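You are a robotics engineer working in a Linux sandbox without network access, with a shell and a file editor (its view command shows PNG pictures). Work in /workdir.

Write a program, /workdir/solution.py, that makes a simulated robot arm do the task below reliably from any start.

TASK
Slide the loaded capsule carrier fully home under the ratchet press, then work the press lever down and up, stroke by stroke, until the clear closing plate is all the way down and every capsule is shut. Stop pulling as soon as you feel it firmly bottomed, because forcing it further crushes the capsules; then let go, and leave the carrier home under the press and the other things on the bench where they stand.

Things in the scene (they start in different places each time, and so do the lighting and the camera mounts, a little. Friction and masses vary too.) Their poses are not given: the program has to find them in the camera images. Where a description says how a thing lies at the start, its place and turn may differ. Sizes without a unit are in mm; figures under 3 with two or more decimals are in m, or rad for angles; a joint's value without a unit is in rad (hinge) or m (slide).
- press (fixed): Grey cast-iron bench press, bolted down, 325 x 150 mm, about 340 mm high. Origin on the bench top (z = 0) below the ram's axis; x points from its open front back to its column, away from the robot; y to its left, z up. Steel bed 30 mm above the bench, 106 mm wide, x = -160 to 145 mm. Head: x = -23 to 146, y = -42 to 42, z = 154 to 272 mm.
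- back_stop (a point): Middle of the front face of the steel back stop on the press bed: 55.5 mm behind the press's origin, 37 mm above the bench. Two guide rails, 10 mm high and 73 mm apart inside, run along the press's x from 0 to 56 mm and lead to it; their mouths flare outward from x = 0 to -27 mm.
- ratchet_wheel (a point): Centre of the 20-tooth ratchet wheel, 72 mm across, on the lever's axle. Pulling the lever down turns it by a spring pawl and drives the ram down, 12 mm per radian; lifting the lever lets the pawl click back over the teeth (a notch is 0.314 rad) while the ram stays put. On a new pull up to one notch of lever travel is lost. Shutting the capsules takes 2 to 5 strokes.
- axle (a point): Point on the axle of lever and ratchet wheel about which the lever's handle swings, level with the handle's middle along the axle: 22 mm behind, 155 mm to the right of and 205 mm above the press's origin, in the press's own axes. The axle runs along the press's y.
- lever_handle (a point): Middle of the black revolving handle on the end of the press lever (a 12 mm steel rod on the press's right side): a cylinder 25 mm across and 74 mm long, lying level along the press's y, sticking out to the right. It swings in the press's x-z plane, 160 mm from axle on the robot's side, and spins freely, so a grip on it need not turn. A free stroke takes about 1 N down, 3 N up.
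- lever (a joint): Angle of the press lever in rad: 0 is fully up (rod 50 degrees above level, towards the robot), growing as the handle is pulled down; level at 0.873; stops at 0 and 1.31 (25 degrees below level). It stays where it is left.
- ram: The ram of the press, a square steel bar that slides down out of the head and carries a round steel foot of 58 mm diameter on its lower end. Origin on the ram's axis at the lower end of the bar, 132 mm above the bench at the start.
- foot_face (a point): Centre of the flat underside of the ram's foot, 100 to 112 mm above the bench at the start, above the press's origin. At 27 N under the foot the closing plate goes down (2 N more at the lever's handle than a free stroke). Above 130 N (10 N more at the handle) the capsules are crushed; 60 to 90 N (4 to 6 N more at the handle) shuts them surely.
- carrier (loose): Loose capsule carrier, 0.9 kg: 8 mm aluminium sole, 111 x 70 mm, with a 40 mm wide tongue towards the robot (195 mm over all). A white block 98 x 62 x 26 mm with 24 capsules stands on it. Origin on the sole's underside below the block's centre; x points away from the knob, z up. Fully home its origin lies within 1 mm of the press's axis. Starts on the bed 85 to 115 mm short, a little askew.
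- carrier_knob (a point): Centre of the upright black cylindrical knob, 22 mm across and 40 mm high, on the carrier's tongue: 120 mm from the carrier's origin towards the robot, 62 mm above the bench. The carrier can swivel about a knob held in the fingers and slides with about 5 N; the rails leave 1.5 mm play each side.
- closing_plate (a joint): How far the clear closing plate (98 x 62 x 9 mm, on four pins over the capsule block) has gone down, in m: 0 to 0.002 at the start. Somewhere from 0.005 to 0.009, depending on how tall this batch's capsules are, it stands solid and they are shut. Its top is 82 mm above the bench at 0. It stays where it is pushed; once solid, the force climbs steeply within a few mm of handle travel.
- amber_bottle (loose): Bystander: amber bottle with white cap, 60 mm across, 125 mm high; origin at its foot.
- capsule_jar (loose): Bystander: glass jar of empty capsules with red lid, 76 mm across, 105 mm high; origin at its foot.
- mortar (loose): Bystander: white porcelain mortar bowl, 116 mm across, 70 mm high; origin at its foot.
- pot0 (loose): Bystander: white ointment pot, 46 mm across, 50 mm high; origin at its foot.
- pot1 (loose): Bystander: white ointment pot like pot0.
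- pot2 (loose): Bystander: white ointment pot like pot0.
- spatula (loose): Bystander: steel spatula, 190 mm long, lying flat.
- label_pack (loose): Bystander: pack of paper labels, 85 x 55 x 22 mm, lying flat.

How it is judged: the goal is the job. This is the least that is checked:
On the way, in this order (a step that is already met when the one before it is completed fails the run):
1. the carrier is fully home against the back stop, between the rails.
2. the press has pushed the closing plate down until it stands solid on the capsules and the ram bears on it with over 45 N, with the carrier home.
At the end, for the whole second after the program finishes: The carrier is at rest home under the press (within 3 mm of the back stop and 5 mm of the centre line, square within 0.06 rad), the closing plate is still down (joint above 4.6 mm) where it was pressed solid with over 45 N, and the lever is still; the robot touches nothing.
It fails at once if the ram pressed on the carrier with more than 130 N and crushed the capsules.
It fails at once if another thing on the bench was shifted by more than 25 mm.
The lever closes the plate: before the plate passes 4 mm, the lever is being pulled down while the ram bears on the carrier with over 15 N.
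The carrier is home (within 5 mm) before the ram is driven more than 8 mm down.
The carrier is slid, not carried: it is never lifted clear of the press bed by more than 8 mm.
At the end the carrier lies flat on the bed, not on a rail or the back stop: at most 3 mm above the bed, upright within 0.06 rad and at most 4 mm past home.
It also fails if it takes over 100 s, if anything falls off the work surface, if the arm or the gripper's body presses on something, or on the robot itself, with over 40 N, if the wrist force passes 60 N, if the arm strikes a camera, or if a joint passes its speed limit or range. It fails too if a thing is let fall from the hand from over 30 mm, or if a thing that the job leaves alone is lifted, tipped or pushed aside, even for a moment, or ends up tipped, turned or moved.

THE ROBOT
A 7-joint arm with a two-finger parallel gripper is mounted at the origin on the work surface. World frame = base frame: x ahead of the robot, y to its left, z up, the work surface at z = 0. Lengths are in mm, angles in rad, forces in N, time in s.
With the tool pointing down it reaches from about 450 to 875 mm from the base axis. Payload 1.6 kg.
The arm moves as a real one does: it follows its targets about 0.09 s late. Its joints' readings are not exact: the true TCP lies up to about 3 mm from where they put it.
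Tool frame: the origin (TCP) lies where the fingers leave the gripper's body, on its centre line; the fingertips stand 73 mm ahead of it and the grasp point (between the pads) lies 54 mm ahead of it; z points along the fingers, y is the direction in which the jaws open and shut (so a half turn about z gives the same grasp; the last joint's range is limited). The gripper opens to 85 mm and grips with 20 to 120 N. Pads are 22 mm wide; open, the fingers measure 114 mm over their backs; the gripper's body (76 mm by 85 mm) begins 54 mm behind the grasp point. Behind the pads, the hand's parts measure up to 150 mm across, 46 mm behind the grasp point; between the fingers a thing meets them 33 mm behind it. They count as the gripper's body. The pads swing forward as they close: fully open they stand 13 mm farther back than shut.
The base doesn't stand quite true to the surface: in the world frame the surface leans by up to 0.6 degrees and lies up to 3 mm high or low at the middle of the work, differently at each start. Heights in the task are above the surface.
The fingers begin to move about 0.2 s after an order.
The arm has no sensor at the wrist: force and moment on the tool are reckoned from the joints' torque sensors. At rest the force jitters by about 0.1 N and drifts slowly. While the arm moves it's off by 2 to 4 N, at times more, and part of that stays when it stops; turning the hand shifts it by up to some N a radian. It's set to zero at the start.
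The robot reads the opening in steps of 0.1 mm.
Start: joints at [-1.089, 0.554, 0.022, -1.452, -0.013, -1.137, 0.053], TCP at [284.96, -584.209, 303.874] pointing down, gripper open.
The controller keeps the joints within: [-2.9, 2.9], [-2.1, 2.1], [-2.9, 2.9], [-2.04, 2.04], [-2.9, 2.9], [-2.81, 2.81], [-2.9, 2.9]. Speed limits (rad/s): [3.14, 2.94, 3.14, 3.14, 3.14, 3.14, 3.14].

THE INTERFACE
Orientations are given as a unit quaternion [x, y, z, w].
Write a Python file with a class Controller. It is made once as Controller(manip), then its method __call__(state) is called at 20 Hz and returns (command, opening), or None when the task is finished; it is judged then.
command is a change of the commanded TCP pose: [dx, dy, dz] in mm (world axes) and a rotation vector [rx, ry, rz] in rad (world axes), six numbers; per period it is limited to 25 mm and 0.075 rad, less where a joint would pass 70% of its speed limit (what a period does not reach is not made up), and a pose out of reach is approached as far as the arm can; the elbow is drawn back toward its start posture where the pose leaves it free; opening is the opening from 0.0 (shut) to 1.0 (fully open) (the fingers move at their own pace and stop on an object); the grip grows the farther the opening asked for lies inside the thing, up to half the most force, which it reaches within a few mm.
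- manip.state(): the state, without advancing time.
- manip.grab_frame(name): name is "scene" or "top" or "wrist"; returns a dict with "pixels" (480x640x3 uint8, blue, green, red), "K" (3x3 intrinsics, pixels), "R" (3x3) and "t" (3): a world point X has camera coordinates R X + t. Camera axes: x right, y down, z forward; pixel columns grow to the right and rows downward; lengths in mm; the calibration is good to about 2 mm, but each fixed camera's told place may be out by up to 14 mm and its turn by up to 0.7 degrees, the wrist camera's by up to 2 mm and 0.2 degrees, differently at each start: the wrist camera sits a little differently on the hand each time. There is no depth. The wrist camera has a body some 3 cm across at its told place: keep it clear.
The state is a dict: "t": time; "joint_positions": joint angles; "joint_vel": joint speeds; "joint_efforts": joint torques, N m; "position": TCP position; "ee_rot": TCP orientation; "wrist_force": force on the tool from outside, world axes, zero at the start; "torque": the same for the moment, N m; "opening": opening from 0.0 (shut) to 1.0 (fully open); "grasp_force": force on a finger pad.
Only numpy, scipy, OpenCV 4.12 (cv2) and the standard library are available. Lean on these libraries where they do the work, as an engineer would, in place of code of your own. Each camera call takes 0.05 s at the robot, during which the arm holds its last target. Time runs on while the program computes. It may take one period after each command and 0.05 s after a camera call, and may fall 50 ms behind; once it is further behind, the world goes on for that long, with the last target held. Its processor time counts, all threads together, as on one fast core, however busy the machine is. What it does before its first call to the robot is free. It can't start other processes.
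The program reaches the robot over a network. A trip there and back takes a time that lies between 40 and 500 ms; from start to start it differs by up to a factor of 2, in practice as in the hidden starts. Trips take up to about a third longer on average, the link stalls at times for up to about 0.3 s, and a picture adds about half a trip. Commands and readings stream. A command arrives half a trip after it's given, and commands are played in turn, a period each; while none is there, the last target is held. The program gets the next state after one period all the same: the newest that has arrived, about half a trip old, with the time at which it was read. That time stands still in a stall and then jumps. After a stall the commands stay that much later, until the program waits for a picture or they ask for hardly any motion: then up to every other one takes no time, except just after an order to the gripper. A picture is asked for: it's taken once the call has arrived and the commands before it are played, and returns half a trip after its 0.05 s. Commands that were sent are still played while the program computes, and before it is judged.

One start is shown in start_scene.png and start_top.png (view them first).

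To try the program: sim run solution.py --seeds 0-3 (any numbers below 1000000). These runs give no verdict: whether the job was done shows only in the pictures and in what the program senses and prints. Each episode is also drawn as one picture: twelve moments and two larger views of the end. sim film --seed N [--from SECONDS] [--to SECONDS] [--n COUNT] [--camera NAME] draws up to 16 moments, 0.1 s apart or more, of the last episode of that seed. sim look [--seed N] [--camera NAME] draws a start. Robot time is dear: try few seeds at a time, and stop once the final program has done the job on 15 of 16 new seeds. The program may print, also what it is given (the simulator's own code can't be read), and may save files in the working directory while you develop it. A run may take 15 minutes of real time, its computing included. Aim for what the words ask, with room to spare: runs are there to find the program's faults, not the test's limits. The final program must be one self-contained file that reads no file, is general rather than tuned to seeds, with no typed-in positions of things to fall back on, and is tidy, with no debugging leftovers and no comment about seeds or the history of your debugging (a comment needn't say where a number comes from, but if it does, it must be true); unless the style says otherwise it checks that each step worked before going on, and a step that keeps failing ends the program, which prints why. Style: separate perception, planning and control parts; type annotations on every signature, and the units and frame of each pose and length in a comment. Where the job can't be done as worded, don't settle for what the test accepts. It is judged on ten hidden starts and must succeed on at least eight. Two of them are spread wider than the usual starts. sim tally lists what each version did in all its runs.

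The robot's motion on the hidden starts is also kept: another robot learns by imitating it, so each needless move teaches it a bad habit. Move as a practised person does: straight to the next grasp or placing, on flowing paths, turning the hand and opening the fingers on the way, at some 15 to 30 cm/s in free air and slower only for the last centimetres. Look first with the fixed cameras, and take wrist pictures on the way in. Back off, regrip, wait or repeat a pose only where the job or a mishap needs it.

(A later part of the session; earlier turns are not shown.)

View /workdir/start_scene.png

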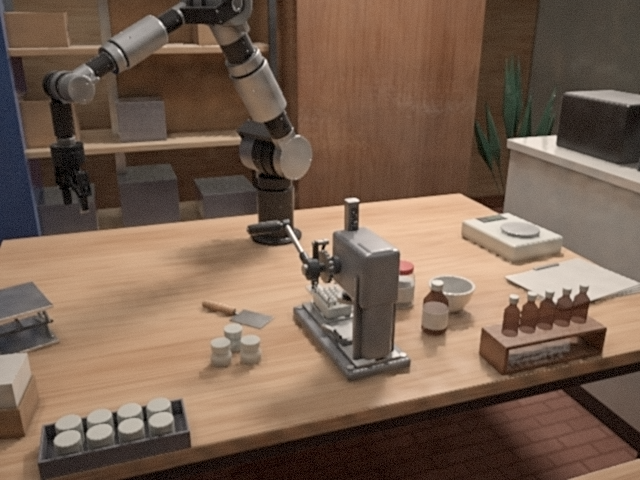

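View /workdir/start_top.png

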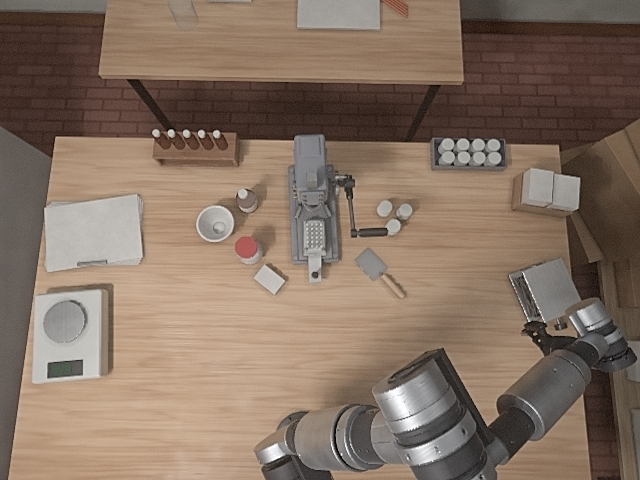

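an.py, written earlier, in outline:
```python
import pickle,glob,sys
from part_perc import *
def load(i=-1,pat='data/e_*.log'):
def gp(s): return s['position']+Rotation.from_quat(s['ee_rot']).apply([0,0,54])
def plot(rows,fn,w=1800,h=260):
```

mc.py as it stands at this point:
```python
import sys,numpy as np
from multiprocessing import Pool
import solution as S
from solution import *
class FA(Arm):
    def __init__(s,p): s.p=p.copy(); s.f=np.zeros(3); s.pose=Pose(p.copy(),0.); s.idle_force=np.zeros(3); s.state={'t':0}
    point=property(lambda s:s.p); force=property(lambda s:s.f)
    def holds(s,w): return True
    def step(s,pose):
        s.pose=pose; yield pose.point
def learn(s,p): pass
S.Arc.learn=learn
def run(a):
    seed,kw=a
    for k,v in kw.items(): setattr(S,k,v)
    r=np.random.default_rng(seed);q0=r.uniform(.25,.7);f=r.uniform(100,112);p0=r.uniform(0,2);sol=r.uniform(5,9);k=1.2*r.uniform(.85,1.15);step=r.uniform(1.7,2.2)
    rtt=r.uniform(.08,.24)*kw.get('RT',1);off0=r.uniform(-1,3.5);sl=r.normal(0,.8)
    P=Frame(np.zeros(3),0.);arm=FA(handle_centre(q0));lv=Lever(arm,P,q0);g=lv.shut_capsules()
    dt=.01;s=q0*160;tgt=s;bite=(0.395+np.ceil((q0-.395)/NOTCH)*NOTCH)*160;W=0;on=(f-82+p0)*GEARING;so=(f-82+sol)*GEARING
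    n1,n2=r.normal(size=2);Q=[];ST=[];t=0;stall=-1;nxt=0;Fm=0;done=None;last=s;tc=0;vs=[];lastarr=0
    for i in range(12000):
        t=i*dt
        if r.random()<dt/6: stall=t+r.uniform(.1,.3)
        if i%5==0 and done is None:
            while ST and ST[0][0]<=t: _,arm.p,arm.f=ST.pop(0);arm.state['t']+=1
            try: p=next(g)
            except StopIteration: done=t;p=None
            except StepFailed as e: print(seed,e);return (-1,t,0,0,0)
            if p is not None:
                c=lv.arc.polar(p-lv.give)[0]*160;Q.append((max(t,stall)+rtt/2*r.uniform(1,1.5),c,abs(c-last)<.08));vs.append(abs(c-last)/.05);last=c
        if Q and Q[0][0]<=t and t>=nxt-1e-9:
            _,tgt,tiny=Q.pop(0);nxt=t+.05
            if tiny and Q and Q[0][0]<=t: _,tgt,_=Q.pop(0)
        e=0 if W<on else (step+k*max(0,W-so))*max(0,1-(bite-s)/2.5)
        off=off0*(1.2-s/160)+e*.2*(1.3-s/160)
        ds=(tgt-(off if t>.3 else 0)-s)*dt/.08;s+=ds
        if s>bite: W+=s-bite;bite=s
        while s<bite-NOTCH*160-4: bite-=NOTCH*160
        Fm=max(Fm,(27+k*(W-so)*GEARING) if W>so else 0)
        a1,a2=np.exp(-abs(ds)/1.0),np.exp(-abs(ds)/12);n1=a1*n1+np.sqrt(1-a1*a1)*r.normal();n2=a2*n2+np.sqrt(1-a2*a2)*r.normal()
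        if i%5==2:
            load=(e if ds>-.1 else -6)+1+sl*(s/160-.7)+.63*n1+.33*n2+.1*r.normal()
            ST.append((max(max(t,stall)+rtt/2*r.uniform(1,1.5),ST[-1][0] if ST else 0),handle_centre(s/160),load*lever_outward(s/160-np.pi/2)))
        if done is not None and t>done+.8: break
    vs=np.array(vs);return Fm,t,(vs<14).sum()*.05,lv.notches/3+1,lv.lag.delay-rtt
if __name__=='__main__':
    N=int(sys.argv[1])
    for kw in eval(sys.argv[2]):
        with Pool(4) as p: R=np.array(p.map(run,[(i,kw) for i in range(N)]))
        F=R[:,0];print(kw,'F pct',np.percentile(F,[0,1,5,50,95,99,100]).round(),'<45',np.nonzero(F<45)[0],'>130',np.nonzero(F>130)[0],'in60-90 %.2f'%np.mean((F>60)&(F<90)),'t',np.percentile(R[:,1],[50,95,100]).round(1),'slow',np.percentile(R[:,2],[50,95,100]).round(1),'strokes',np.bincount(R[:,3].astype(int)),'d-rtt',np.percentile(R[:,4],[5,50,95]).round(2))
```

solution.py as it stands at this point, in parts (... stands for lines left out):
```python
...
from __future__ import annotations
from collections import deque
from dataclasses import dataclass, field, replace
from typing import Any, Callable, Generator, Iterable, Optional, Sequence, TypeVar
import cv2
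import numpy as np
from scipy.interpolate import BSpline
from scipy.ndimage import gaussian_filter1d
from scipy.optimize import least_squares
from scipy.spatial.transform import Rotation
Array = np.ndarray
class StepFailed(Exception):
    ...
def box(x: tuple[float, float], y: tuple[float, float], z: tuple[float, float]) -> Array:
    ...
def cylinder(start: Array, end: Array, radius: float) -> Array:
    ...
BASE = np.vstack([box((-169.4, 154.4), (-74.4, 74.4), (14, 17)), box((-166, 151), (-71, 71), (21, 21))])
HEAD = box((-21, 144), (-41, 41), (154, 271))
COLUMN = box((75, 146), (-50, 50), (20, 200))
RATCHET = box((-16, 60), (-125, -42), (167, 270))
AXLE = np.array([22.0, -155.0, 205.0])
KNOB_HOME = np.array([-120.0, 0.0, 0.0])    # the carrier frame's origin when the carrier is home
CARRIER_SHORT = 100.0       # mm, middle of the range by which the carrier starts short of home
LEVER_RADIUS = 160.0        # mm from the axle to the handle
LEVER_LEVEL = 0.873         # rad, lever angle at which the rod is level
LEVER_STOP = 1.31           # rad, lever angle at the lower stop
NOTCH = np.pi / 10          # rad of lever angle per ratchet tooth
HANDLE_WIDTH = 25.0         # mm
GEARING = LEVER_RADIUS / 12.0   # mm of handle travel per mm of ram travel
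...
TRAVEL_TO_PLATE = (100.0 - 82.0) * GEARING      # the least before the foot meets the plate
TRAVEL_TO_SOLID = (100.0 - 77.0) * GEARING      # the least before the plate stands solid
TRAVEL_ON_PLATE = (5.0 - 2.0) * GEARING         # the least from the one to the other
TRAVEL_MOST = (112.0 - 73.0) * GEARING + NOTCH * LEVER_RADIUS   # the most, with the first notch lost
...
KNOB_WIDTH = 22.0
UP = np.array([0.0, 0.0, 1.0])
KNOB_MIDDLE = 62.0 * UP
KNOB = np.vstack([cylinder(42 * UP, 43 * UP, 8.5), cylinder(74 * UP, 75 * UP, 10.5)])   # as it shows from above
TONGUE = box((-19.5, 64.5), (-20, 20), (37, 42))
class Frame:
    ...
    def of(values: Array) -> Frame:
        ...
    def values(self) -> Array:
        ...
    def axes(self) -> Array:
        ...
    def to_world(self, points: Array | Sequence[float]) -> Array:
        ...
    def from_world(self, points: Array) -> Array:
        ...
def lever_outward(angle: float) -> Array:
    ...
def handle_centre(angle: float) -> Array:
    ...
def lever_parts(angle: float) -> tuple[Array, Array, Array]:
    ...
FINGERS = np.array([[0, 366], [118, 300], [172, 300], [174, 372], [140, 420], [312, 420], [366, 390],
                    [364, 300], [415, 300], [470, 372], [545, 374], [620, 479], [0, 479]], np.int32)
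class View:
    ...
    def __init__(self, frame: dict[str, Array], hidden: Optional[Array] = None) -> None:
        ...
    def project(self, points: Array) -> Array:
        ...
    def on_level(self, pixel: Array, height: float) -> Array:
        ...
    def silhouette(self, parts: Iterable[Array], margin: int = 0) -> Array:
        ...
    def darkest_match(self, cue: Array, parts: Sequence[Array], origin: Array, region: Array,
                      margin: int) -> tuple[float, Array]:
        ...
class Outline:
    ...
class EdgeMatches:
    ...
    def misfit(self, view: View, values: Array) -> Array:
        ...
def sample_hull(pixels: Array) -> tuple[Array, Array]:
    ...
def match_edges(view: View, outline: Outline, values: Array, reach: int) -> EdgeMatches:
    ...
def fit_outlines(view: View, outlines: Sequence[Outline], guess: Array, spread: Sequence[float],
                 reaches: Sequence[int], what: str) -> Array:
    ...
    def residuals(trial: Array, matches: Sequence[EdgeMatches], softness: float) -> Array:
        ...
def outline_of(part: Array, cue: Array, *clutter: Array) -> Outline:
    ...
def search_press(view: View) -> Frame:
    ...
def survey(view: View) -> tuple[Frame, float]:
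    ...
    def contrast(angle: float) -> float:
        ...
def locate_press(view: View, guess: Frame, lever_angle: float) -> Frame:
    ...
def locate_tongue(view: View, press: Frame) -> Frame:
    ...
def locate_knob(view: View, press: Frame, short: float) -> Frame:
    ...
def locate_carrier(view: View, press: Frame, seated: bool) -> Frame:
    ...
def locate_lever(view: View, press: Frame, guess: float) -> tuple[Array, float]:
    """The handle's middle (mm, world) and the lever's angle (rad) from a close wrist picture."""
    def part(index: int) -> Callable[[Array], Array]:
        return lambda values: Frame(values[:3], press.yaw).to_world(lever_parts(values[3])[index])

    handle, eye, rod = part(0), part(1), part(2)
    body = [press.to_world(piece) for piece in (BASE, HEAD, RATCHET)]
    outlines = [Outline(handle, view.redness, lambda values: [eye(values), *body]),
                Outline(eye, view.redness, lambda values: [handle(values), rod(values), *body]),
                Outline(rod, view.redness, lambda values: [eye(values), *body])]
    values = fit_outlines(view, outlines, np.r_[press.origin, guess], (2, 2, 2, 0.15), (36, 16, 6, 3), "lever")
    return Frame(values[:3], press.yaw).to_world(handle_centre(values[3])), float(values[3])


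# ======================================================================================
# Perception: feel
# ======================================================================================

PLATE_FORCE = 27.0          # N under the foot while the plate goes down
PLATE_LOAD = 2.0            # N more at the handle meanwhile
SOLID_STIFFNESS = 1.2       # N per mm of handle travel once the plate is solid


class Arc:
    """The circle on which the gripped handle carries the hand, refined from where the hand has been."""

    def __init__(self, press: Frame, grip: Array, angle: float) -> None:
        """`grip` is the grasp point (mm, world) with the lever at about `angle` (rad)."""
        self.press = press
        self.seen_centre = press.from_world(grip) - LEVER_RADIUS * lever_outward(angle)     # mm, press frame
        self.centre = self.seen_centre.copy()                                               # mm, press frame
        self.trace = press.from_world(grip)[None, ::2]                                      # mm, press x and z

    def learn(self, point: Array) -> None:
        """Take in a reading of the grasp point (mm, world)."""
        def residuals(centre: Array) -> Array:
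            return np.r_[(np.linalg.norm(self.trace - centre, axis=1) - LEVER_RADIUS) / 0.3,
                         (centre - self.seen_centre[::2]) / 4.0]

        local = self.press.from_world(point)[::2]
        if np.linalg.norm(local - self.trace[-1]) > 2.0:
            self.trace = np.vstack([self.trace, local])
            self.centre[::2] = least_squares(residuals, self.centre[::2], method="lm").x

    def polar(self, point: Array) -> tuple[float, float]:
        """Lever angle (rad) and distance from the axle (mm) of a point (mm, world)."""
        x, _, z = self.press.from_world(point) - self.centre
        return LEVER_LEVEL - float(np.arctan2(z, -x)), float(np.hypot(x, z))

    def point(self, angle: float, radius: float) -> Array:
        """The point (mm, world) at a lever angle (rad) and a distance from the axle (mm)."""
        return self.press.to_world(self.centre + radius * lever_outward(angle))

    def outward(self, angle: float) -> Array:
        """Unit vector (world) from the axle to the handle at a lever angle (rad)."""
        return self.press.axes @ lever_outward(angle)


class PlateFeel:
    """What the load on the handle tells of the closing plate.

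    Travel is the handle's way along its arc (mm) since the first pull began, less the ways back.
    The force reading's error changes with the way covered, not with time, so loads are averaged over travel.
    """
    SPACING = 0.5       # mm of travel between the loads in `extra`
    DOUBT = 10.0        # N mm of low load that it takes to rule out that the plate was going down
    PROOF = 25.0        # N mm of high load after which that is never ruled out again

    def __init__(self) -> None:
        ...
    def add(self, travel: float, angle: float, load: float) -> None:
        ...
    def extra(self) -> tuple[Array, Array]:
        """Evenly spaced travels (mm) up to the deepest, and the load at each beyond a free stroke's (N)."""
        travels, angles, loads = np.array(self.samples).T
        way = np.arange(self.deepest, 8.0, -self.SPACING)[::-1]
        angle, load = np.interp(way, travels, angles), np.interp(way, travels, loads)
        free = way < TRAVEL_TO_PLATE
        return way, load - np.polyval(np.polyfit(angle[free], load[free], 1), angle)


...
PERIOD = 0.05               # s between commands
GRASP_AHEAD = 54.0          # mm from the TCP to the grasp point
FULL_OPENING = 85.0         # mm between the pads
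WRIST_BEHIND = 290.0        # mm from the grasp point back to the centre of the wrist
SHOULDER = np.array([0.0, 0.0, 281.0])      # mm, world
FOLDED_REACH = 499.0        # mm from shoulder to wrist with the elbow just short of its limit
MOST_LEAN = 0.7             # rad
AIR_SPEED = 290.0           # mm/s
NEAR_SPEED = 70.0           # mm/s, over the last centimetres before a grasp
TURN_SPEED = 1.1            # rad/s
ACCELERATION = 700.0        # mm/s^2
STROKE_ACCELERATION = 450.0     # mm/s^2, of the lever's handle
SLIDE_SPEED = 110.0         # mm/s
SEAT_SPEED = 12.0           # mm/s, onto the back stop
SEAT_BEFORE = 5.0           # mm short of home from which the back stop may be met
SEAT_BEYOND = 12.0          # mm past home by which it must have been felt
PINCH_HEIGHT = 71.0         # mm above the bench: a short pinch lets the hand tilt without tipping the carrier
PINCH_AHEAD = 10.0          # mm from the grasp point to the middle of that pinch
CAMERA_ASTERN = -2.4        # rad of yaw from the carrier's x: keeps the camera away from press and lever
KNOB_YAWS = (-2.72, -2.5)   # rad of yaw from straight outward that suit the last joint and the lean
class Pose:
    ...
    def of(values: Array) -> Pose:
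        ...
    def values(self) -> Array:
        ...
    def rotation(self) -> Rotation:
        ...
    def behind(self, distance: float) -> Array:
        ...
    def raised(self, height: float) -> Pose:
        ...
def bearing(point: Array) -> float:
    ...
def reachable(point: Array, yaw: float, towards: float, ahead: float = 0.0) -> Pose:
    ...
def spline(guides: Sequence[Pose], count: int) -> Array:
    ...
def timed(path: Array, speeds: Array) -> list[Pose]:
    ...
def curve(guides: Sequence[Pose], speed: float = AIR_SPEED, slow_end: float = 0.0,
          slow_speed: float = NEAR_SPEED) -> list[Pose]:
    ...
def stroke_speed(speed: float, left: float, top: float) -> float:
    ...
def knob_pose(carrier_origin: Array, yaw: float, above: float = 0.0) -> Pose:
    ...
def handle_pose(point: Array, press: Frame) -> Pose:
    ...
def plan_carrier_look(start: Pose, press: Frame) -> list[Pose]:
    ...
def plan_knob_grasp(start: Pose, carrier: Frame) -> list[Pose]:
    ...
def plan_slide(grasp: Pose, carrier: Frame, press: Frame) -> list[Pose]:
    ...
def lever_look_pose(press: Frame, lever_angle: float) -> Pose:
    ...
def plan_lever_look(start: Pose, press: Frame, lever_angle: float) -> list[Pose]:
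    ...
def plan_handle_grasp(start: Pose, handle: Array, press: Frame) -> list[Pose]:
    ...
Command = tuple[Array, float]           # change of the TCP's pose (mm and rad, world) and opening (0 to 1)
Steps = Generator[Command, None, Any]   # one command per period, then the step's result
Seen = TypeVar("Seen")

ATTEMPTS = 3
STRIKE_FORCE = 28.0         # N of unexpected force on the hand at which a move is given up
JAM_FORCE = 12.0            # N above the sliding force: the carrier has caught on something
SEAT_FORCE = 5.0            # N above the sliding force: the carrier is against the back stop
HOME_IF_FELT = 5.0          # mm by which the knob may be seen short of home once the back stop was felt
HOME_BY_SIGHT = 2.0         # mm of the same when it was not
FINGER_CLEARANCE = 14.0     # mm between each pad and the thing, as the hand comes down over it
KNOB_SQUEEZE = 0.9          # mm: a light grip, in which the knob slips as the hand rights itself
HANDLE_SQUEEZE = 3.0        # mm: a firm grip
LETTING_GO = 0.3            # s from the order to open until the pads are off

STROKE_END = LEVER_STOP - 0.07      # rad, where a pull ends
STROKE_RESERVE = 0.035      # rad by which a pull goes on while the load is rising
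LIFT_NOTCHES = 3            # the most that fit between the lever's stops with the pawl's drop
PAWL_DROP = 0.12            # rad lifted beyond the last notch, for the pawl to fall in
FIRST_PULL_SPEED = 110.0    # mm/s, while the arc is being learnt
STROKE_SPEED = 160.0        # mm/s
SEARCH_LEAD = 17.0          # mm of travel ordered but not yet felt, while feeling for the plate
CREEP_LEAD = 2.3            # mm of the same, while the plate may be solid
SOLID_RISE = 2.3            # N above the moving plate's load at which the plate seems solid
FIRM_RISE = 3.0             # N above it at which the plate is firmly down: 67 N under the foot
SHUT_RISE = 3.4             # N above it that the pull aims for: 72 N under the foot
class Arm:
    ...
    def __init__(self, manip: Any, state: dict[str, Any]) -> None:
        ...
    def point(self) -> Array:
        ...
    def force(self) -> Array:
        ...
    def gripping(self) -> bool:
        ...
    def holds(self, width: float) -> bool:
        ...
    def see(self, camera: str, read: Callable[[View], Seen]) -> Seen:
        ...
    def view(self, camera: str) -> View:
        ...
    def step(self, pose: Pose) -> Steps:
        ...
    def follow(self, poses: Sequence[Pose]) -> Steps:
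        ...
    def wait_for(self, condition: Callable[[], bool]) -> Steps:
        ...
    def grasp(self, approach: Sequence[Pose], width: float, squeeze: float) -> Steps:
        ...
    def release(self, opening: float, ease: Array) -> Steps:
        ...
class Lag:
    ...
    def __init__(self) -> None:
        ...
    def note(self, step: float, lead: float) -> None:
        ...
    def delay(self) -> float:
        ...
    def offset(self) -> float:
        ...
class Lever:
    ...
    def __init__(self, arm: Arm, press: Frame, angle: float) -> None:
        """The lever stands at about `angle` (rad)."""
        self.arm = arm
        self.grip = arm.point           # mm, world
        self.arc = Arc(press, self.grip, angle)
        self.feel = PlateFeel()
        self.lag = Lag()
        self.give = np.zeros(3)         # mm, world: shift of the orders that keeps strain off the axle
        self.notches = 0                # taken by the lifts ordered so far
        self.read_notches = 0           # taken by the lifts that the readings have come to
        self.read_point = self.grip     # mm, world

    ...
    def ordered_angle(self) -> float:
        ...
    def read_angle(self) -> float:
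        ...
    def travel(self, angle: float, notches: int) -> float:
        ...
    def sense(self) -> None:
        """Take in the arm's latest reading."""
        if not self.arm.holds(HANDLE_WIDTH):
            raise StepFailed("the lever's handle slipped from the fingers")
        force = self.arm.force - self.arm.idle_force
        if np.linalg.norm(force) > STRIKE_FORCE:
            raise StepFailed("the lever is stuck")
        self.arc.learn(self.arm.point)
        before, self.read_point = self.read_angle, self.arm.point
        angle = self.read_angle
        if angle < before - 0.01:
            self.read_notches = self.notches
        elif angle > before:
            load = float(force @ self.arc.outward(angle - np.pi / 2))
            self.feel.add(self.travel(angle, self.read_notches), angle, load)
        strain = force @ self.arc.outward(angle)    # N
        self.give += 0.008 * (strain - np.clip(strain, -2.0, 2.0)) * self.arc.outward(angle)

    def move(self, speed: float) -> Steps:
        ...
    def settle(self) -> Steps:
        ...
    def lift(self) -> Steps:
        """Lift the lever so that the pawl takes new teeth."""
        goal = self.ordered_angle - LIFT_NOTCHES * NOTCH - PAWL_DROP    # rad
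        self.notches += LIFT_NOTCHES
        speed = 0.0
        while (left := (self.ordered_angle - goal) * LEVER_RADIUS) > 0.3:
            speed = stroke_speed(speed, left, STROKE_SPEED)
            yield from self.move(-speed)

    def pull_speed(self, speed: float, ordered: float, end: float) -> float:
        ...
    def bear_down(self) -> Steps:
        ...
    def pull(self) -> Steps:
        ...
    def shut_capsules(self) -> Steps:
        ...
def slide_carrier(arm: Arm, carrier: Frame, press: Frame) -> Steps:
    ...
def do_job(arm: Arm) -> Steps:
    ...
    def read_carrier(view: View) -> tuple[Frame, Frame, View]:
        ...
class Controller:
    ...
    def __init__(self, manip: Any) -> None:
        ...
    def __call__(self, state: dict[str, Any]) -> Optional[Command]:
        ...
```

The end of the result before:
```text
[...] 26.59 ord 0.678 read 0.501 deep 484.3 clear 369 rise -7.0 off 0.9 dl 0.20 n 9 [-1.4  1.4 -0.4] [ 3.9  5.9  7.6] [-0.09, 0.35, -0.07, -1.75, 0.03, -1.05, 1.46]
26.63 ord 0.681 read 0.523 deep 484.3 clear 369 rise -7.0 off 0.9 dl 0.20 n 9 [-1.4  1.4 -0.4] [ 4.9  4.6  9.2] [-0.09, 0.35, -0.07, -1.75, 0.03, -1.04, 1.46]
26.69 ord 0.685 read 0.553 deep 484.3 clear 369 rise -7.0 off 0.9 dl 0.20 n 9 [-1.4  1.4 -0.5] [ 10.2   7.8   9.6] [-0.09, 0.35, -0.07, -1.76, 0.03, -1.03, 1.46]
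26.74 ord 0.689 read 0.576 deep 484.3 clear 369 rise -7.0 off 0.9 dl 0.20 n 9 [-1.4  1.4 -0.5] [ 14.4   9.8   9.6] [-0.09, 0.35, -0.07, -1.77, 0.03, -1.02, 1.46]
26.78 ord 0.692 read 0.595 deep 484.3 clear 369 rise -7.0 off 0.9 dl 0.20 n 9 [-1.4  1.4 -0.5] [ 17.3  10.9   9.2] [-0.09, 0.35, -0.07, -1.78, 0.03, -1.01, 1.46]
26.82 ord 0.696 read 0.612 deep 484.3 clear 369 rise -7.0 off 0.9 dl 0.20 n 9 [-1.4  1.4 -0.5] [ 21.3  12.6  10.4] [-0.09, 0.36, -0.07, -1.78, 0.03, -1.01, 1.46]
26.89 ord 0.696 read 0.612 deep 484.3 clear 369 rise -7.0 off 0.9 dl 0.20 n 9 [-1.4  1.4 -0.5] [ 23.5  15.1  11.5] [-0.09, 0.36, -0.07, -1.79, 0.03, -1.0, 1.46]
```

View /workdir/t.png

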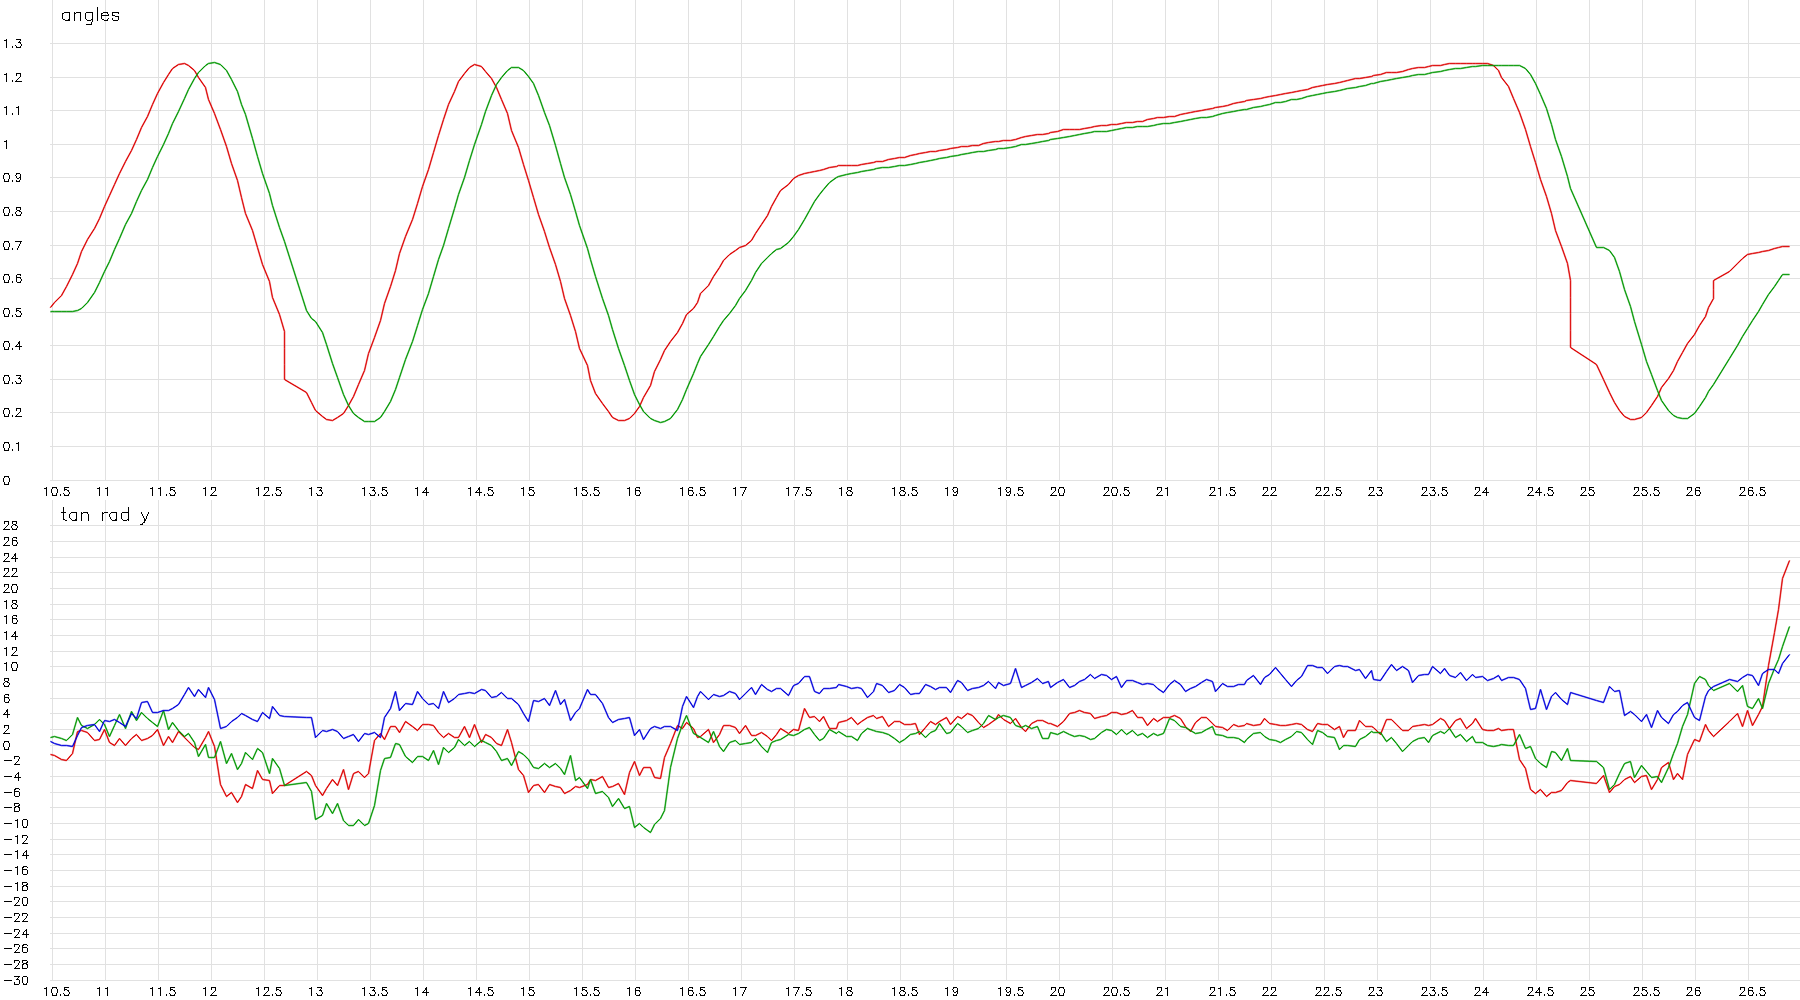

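```bash
cd /workdir && sed -i 's/,handle_centre(s\/160),load/,handle_centre((s+r.normal(0,.02))\/160),load/' mc.py && sed -i 's/NOTCH\*160-4:/NOTCH*160-9:/' mc.py && echo before && python3 mc.py 200 "[{}]" && python3 - <<'E'
s=open('solution.py').read()
def rep(a,b):
    global s
    assert s.count(a)==1,a
    s=s.replace(a,b)
rep('''        self.read_notches = 0           # taken by the lifts that the readings have come to
''','''        self.read_notches = 0           # taken by the lifts whose top the readings have come to
        self.bite = 0.0                 # rad, lever angle of the last tooth that the latest lift takes
''')
rep('''        if angle < before - 0.01:
            self.read_notches = self.notches
        elif angle > before:
''','''        if angle < self.bite:
            self.read_notches = self.notches
        elif angle > before:
''')
rep('''        goal = self.ordered_angle - LIFT_NOTCHES * NOTCH - PAWL_DROP    # rad
        self.notches += LIFT_NOTCHES
        speed = 0.0
        while (left := (self.ordered_angle - goal) * LEVER_RADIUS) > 0.3:
''','''        self.bite = self.ordered_angle - LIFT_NOTCHES * NOTCH
        self.notches += LIFT_NOTCHES
        speed = 0.0
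        while (left := (self.ordered_angle - self.bite + PAWL_DROP) * LEVER_RADIUS) > 0.3:
''')
open('solution.py','w').write(s)
E
grep -n "def sense" -A22 solution.py
```

```text
before
{} F pct [  0.  57.  64.  83.  98. 112. 117.] <45 [ 61 197] >130 [] in60-90 0.74 t [19.4 28.3 38.4] slow [10.3 17.6 29.2] strokes [  0   0   0  73 127] d-rtt [0.07 0.11 0.19]
801:    def sense(self) -> None:
802-        """Take in the arm's latest reading."""
803-        if not self.arm.holds(HANDLE_WIDTH):
804-            raise StepFailed("the lever's handle slipped from the fingers")
805-        force = self.arm.force - self.arm.idle_force
806-        if np.linalg.norm(force) > STRIKE_FORCE:
807-            raise StepFailed("the lever is stuck")
808-        self.arc.learn(self.arm.point)
809-        before, self.read_point = self.read_angle, self.arm.point
810-        angle = self.read_angle
811-        if angle < self.bite:
812-            self.read_notches = self.notches
813-        elif angle > before:
814-            load = float(force @ self.arc.outward(angle - np.pi / 2))
815-            self.feel.add(self.travel(angle, self.read_notches), angle, load)
816-        strain = force @ self.arc.outward(angle)    # N
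817-        self.give += 0.008 * (strain - np.clip(strain, -2.0, 2.0)) * self.arc.outward(angle)
818-
819-    def move(self, speed: float) -> Steps:
820-        """Go along the arc for one period at a speed (mm/s, positive down)."""
821-        angle, radius = self.arc.polar(self.arm.pose.point - self.give)
822-        angle += speed * PERIOD / LEVER_RADIUS
823-        radius += float(np.clip(LEVER_RADIUS - radius, -0.4, 0.4))
```

```bash
cd /workdir && nproc && time python3 mc.py 1000 "[{}]"
```

```text
4
{} F pct [  0.  59.  65.  81.  98. 105. 160.] <45 [ 61 197] >130 [33] in60-90 0.81 t [19.6 28.9 38.4] slow [10.3 19.1 29.2] strokes [  0   0   0 395 605] d-rtt [0.07 0.11 0.19]

real	1m35.054s
user	6m3.570s
sys	0m0.286s
```

```bash
cd /workdir && cat > mcd.py <<'E'
import sys,mc,solution as S,numpy as np
from an import plot
src=open('mc.py').read().replace("    vs=np.array(vs);return","    G.update(lv=lv,on=on,so=so,W=W,rtt=rtt,off0=off0,sl=sl,k=k,step=step,q0=q0)\n    vs=np.array(vs);return").replace("if __name__=='__main__'","if 0")
G={};exec(src)
A=[]
for sd in map(int,sys.argv[1:]):
    r=run((sd,{}));lv=G['lv'];w,e=lv.feel.extra();d=lv.feel.deepest-G['W']
    print(sd,np.round(r,2),{k:round(v,2) for k,v in G.items() if k!='lv'},'deep',lv.feel.deepest,'clear',lv.feel.clear,lv.feel.rise,lv.ordered_angle,lv.lag.offset)
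    A.append(((str(sd),-3,12),[(w,e),([G['on']+d]*2,[-3,12]),([G['so']+d]*2,[-3,12]),([lv.feel.clear]*2,[-3,5])]))
plot(A,'t.png',h=350)
E
python3 mcd.py 61 197 33
```

View /workdir/t.png

```text
61 [  0.0  12.8   1.1   4.0   0.1] {'on': 381.41, 'so': 468.0, 'W': np.float64(385.23), 'rtt': 0.24, 'off0': 3.26, 'sl': 0.67, 'k': 1.18, 'step': 2.2, 'q0': 0.42} deep 431.7713129724059 clear 444.2713129724059 3.422615471442275 0.2915401542067153 1.3796070454077913
197 [  0.0  19.6   8.8   4.0   0.1] {'on': 386.99, 'so': 462.8, 'W': np.float64(452.99), 'rtt': 0.24, 'off0': -0.9, 'sl': -0.09, 'k': 1.14, 'step': 2.14, 'q0': 0.67} deep 459.1389767411521 clear 413.6361277481127 3.1307482872893138 0.7117174034181805 -0.19662148758034093
33 [ 159.8   14.5    2.2    4.0    0.1] {'on': 355.17, 'so': 411.19, 'W': np.float64(419.27), 'rtt': 0.2, 'off0': 1.44, 'sl': 1.47, 'k': 1.23, 'step': 1.88, 'q0': 0.45} deep 460.7578064687769 clear 460.5770511496231 9.139619310422798 0.5202474502870903 2.921991268930544
```

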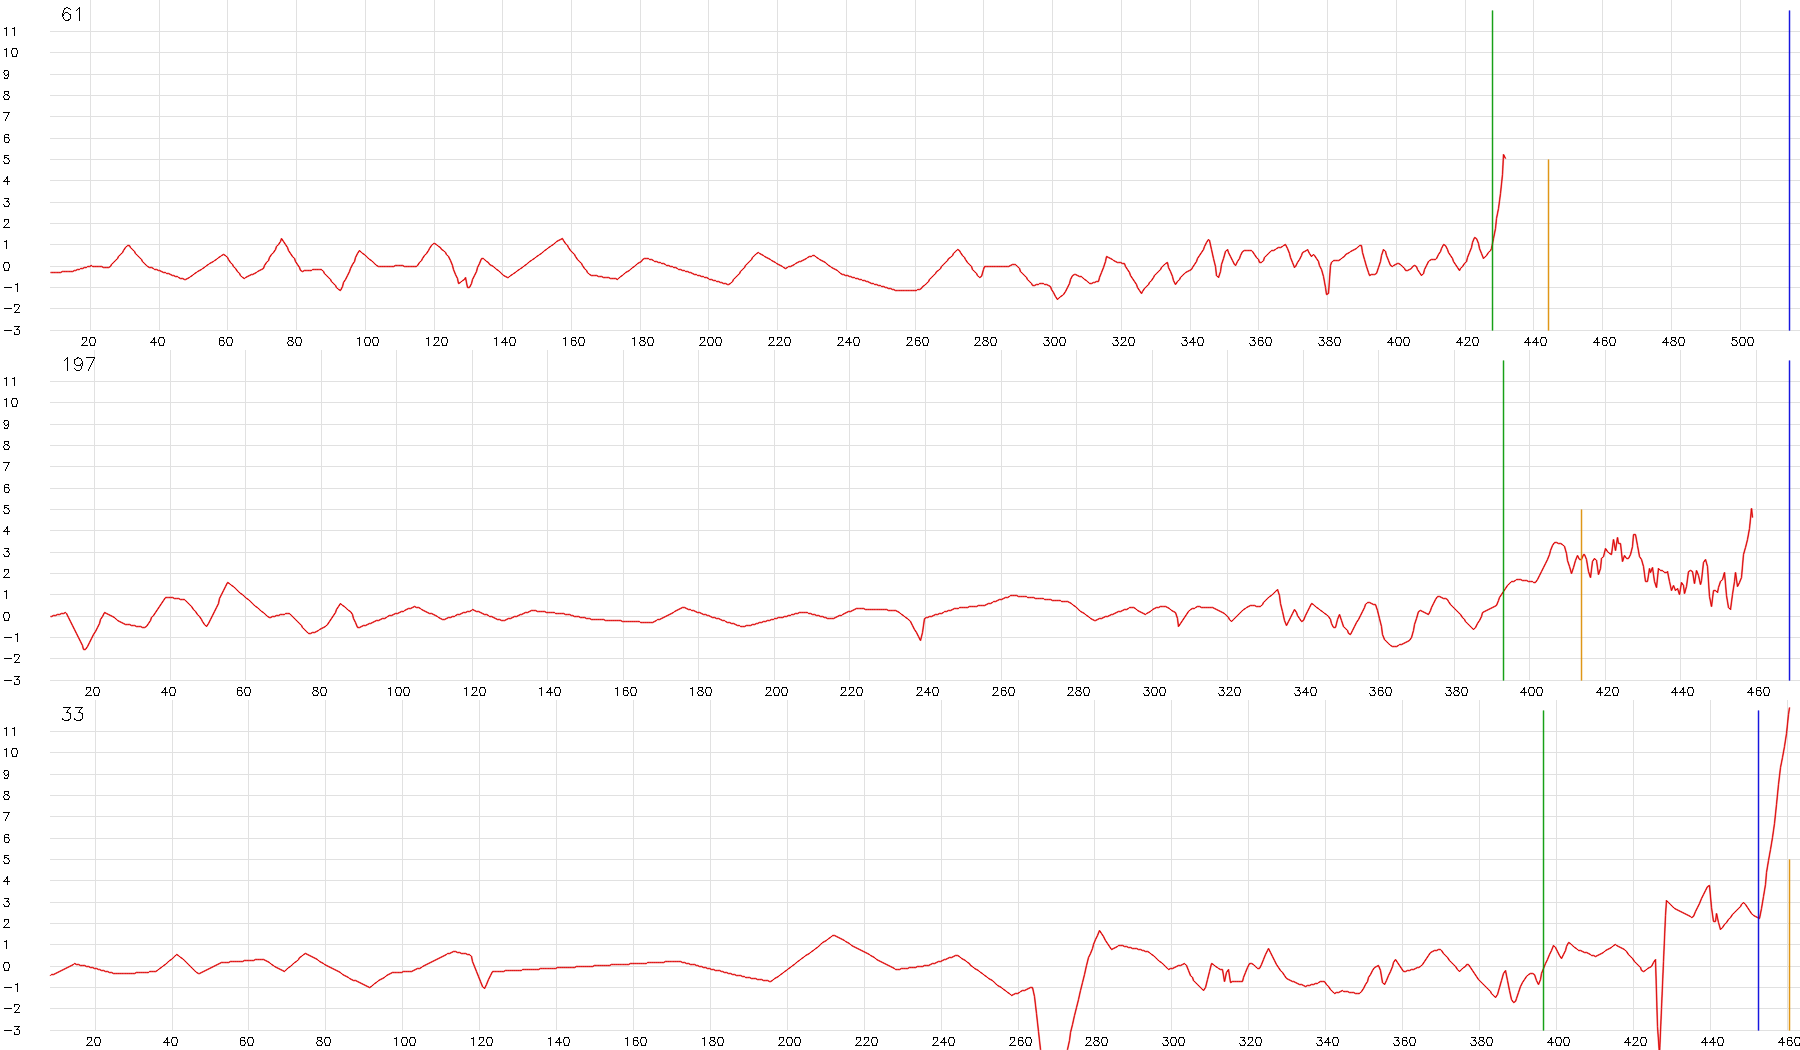

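```bash
cd /workdir && python3 - <<'E'
s=open('solution.py').read()
def rep(a,b):
    global s
    assert s.count(a)==1,a
    s=s.replace(a,b)
rep('''        return way, load - np.polyval(np.polyfit(angle[free], load[free], 1), angle)
''','''        free_load = np.polyval(np.polyfit(angle[free], load[free], 1), angle)
        return way, np.maximum(load - free_load, self.LOWEST)
''')
rep('''never ruled out again
''','''never ruled out again
    LOWEST = -1.2       # N beyond a free stroke's load: anything lower comes from the turn of a stroke
''')
rep("HOME_IF_FELT = 5.0 ","HOME_IF_FELT = 4.5 ")
open('solution.py','w').write(s)
E
python3 mc.py 1600 "[{}]"
```

```text
{} F pct [  0.  59.  66.  81.  98. 105. 117.] <45 [  61  197 1545] >130 [] in60-90 0.81 t [19.6 28.9 38.5] slow [10.4 19.  29.2] strokes [  0   0   0 649 951] d-rtt [0.07 0.11 0.2 ]
```

```bash
cd /workdir && awk 'length>120' solution.py; sim run solution.py --seeds 3006,4000,4001,4002,4003 | grep -v drawn
```

View /workdir/pics/part_3_3002.png

```text
seed 3006: ran (33.67 s, 0.17 s of it while the program computed)
  peaks (forces smoothed over 0.04 s; joint_speed as a share of its limit): {'wrist_N': 22.28, 'joint_speed': 0.42}
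  printed:
    The carrier is home: its knob is seen 0.6 mm from its place.
    Done: the plate bottomed on stroke 4, with about 75 N under the foot.
seed 4000: ran (28.67 s, 0.15 s of it while the program computed)
  peaks (forces smoothed over 0.04 s; joint_speed as a share of its limit): {'wrist_N': 13.87, 'joint_speed': 0.39}
  printed:
    The carrier is home: its knob is seen 1.8 mm from its place.
    Done: the plate bottomed on stroke 3, with about 75 N under the foot.
seed 4001: ran (28.18 s, 0.12 s of it while the program computed)
  peaks (forces smoothed over 0.04 s; joint_speed as a share of its limit): {'wrist_N': 15.74, 'joint_speed': 0.43}
  printed:
    The carrier is home: its knob is seen 2.2 mm from its place.
    Done: the plate bottomed on stroke 3, with about 70 N under the foot.
seed 4002: ran (30.57 s, 0.16 s of it while the program computed)
  peaks (forces smoothed over 0.04 s; joint_speed as a share of its limit): {'wrist_N': 14.96, 'joint_speed': 0.4}
  printed:
    The carrier is home: its knob is seen 1.4 mm from its place.
    Done: the plate bottomed on stroke 3, with about 67 N under the foot.
seed 4003: ran (32.14 s, 0.18 s of it while the program computed)
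  peaks (forces smoothed over 0.04 s; joint_speed as a share of its limit): {'wrist_N': 19.97, 'joint_speed': 0.43}
  printed:
    The carrier is home: its knob is seen 1.0 mm from its place.
    Done: the plate bottomed on stroke 4, with about 68 N under the foot.
5 run
```

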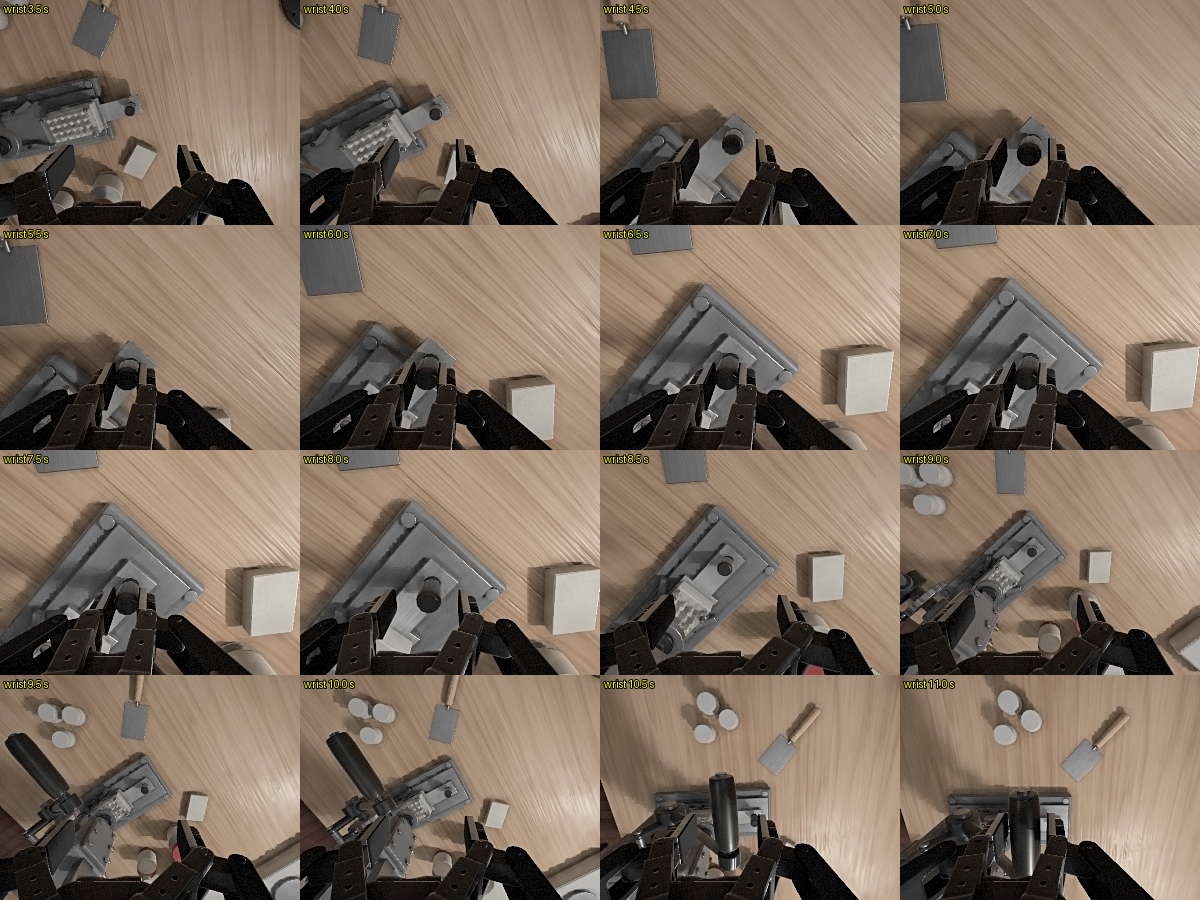

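```bash
cd /workdir && sim run solution.py --seeds 4004-4009 | grep -v drawn
```

```text
seed 4004: ran (28.45 s, 0.07 s of it while the program computed)
  peaks (forces smoothed over 0.04 s; joint_speed as a share of its limit): {'wrist_N': 22.96, 'joint_speed': 0.41}
  printed:
    The carrier is home: its knob is seen 1.6 mm from its place.
    Done: the plate bottomed on stroke 3, with about 72 N under the foot.
seed 4005: ran (29.01 s, 0.12 s of it while the program computed)
  peaks (forces smoothed over 0.04 s; joint_speed as a share of its limit): {'wrist_N': 20.37, 'joint_speed': 0.4}
  printed:
    The carrier is home: its knob is seen 0.1 mm from its place.
    Done: the plate bottomed on stroke 4, with about 83 N under the foot.
seed 4006: ran (27.38 s, 0.17 s of it while the program computed)
  peaks (forces smoothed over 0.04 s; joint_speed as a share of its limit): {'wrist_N': 25.58, 'joint_speed': 0.42}
  printed:
    The carrier is home: its knob is seen 1.3 mm from its place.
    Done: the plate bottomed on stroke 3, with about 72 N under the foot.
seed 4007: ran (26.97 s, 0.17 s of it while the program computed)
  peaks (forces smoothed over 0.04 s; joint_speed as a share of its limit): {'wrist_N': 13.69, 'joint_speed': 0.42}
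  printed:
    The carrier is home: its knob is seen 2.1 mm from its place.
    Done: the plate bottomed on stroke 3, with about 69 N under the foot.
seed 4008: ran (33.23 s, 0.11 s of it while the program computed)
  peaks (forces smoothed over 0.04 s; joint_speed as a share of its limit): {'wrist_N': 14.57, 'joint_speed': 0.42}
  printed:
    The carrier is home: its knob is seen 0.6 mm from its place.
    Done: the plate bottomed on stroke 4, with about 73 N under the foot.
seed 4009: ran (29.67 s, 0.12 s of it while the program computed)
  peaks (forces smoothed over 0.04 s; joint_speed as a share of its limit): {'wrist_N': 15.7, 'joint_speed': 0.4}
  printed:
    The carrier is home: its knob is seen 1.6 mm from its place.
    Done: the plate bottomed on stroke 3, with about 69 N under the foot.
6 run
```

```bash
cd /workdir && sim run solution.py --seeds 4010-4015
```

```text
seed 4010: ran (26.69 s, 0.07 s of it while the program computed)
  peaks (forces smoothed over 0.04 s; joint_speed as a share of its limit): {'wrist_N': 19.36, 'joint_speed': 0.41}
  printed:
    The carrier is home: its knob is seen 1.8 mm from its place.
    Done: the plate bottomed on stroke 4, with about 69 N under the foot.
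seed 4011: ran (31.69 s, 0.17 s of it while the program computed)
  peaks (forces smoothed over 0.04 s; joint_speed as a share of its limit): {'wrist_N': 13.41, 'joint_speed': 0.41}
  printed:
    The carrier is home: its knob is seen 0.5 mm from its place.
    Done: the plate bottomed on stroke 4, with about 78 N under the foot.
seed 4012: ran (31.14 s, 0.16 s of it while the program computed)
  peaks (forces smoothed over 0.04 s; joint_speed as a share of its limit): {'wrist_N': 15.49, 'joint_speed': 0.39}
  printed:
    The carrier is home: its knob is seen 0.4 mm from its place.
    Done: the plate bottomed on stroke 4, with about 77 N under the foot.
seed 4013: ran (28.97 s, 0.14 s of it while the program computed)
  peaks (forces smoothed over 0.04 s; joint_speed as a share of its limit): {'wrist_N': 15.51, 'joint_speed': 0.4}
  printed:
    The carrier is home: its knob is seen 1.8 mm from its place.
    Done: the plate bottomed on stroke 3, with about 71 N under the foot.
seed 4014: ran (36.63 s, 0.17 s of it while the program computed)
  peaks (forces smoothed over 0.04 s; joint_speed as a share of its limit): {'wrist_N': 14.09, 'joint_speed': 0.4}
  printed:
    The carrier is home: its knob is seen 0.6 mm from its place.
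    Done: the plate bottomed on stroke 5, with about 73 N under the foot.
seed 4015: ran (27.87 s, 0.05 s of it while the program computed)
  peaks (forces smoothed over 0.04 s; joint_speed as a share of its limit): {'wrist_N': 21.4, 'joint_speed': 0.37}
  printed:
    The carrier is home: its knob is seen 1.2 mm from its place.
    Done: the plate bottomed on stroke 3, with about 82 N under the foot.
seed 4010 drawn, picture: /workdir/pics/film_58_4010.png
seed 4011 drawn, picture: /workdir/pics/film_58_4011.png
seed 4012 drawn, picture: /workdir/pics/film_58_4012.png
seed 4013 drawn, picture: /workdir/pics/film_58_4013.png
seed 4014 drawn, picture: /workdir/pics/film_58_4014.png
seed 4015 drawn, picture: /workdir/pics/film_58_4015.png
6 run
```

```bash
cd /workdir && sim tally
```

View /workdir/pics/film_58_4014.png

```text
versions 1-2: 5 runs
version 3, exp.py: 1 runs, on seeds 3; peak wrist force 54 N, highest fall 0 mm, largest shift of a thing to be left alone 0 mm
version 4, exp.py: 2 runs, on seeds 0-1; peak wrist force 62 N, highest fall 0 mm, largest shift of a thing to be left alone 0 mm
version 5, exp.py: 4 runs, on seeds 2,4-5,15; peak wrist force 26 N, highest fall 0 mm, largest shift of a thing to be left alone 0 mm
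version 6, exp.py: 4 runs, on seeds 0,3,11,31; peak wrist force 24 N, highest fall 0 mm, largest shift of a thing to be left alone 0 mm
version 7, exp.py: 4 runs, on seeds 11-12,27,32; peak wrist force 24 N, highest fall 0 mm, largest shift of a thing to be left alone 0 mm
version 8, exp.py: 3 runs, on seeds 12,100-101; peak wrist force 23 N, highest fall 0 mm, largest shift of a thing to be left alone 0 mm
version 9, exp.py: 1 runs, on seeds 102; peak wrist force 15 N, highest fall 0 mm, largest shift of a thing to be left alone 0 mm
version 10, solution.py: 4 runs, on seeds 2000-2003; peak wrist force 38 N, highest fall 0 mm, largest shift of a thing to be left alone 0 mm
version 11, exp.py: 1 runs, on seeds 2002; peak wrist force 38 N, highest fall 0 mm, largest shift of a thing to be left alone 0 mm
version 12, solution.py: 11 runs, on seeds 2002,3000-3009; peak wrist force 36 N, highest fall 0 mm, largest shift of a thing to be left alone 0 mm
version 13, exp.py: 1 runs, on seeds 3006; peak wrist force 36 N, highest fall 0 mm, largest shift of a thing to be left alone 0 mm
version 14, solution.py as it stands: 17 runs, on seeds 3006,4000-4015; peak wrist force 26 N, highest fall 0 mm, largest shift of a thing to be left alone 0 mm
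```

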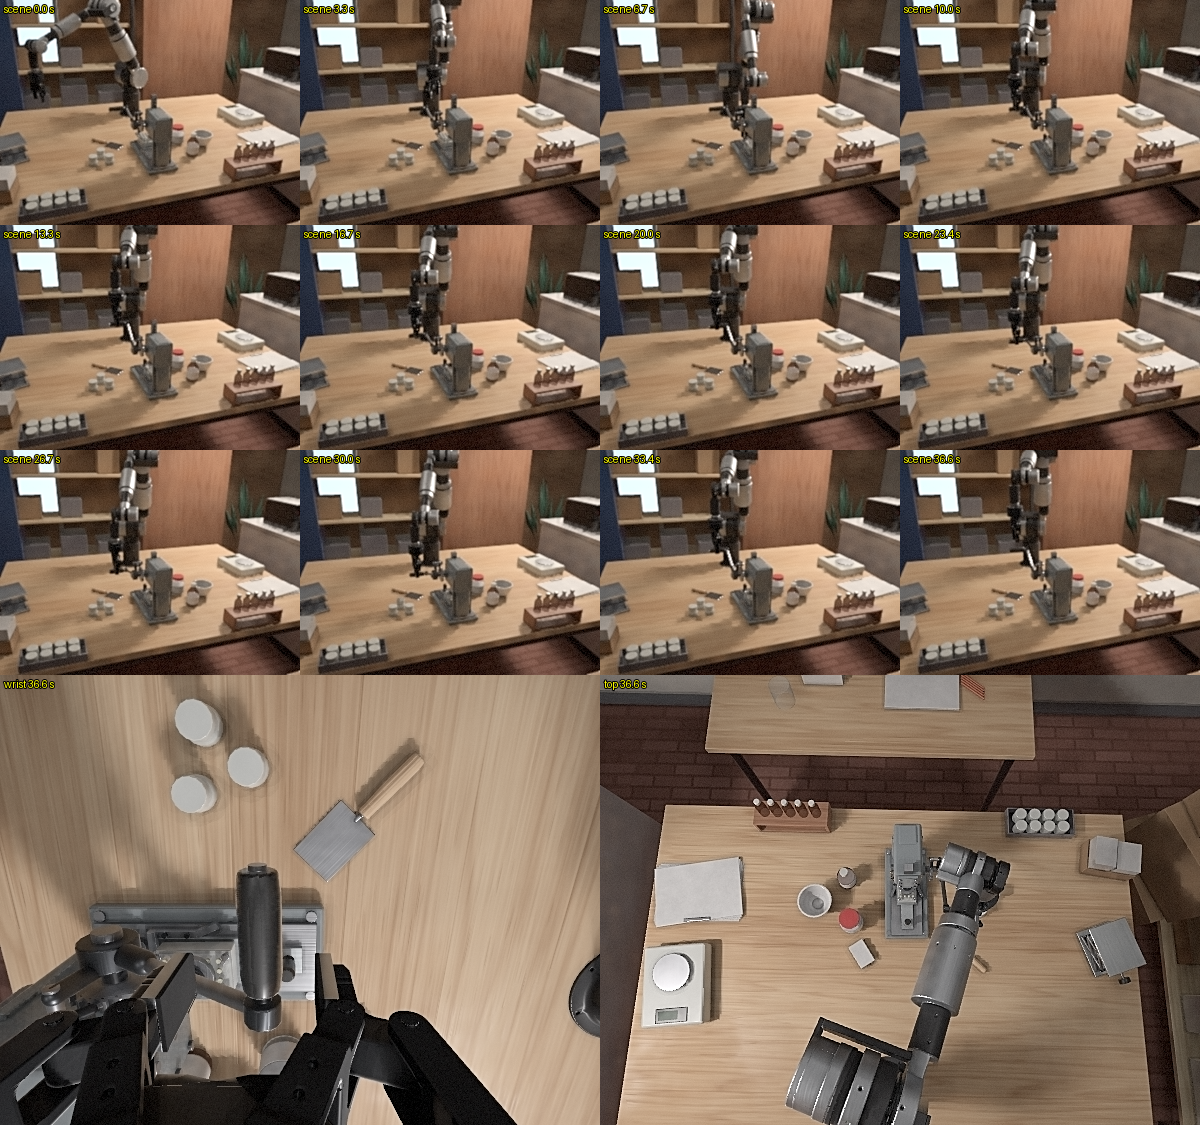

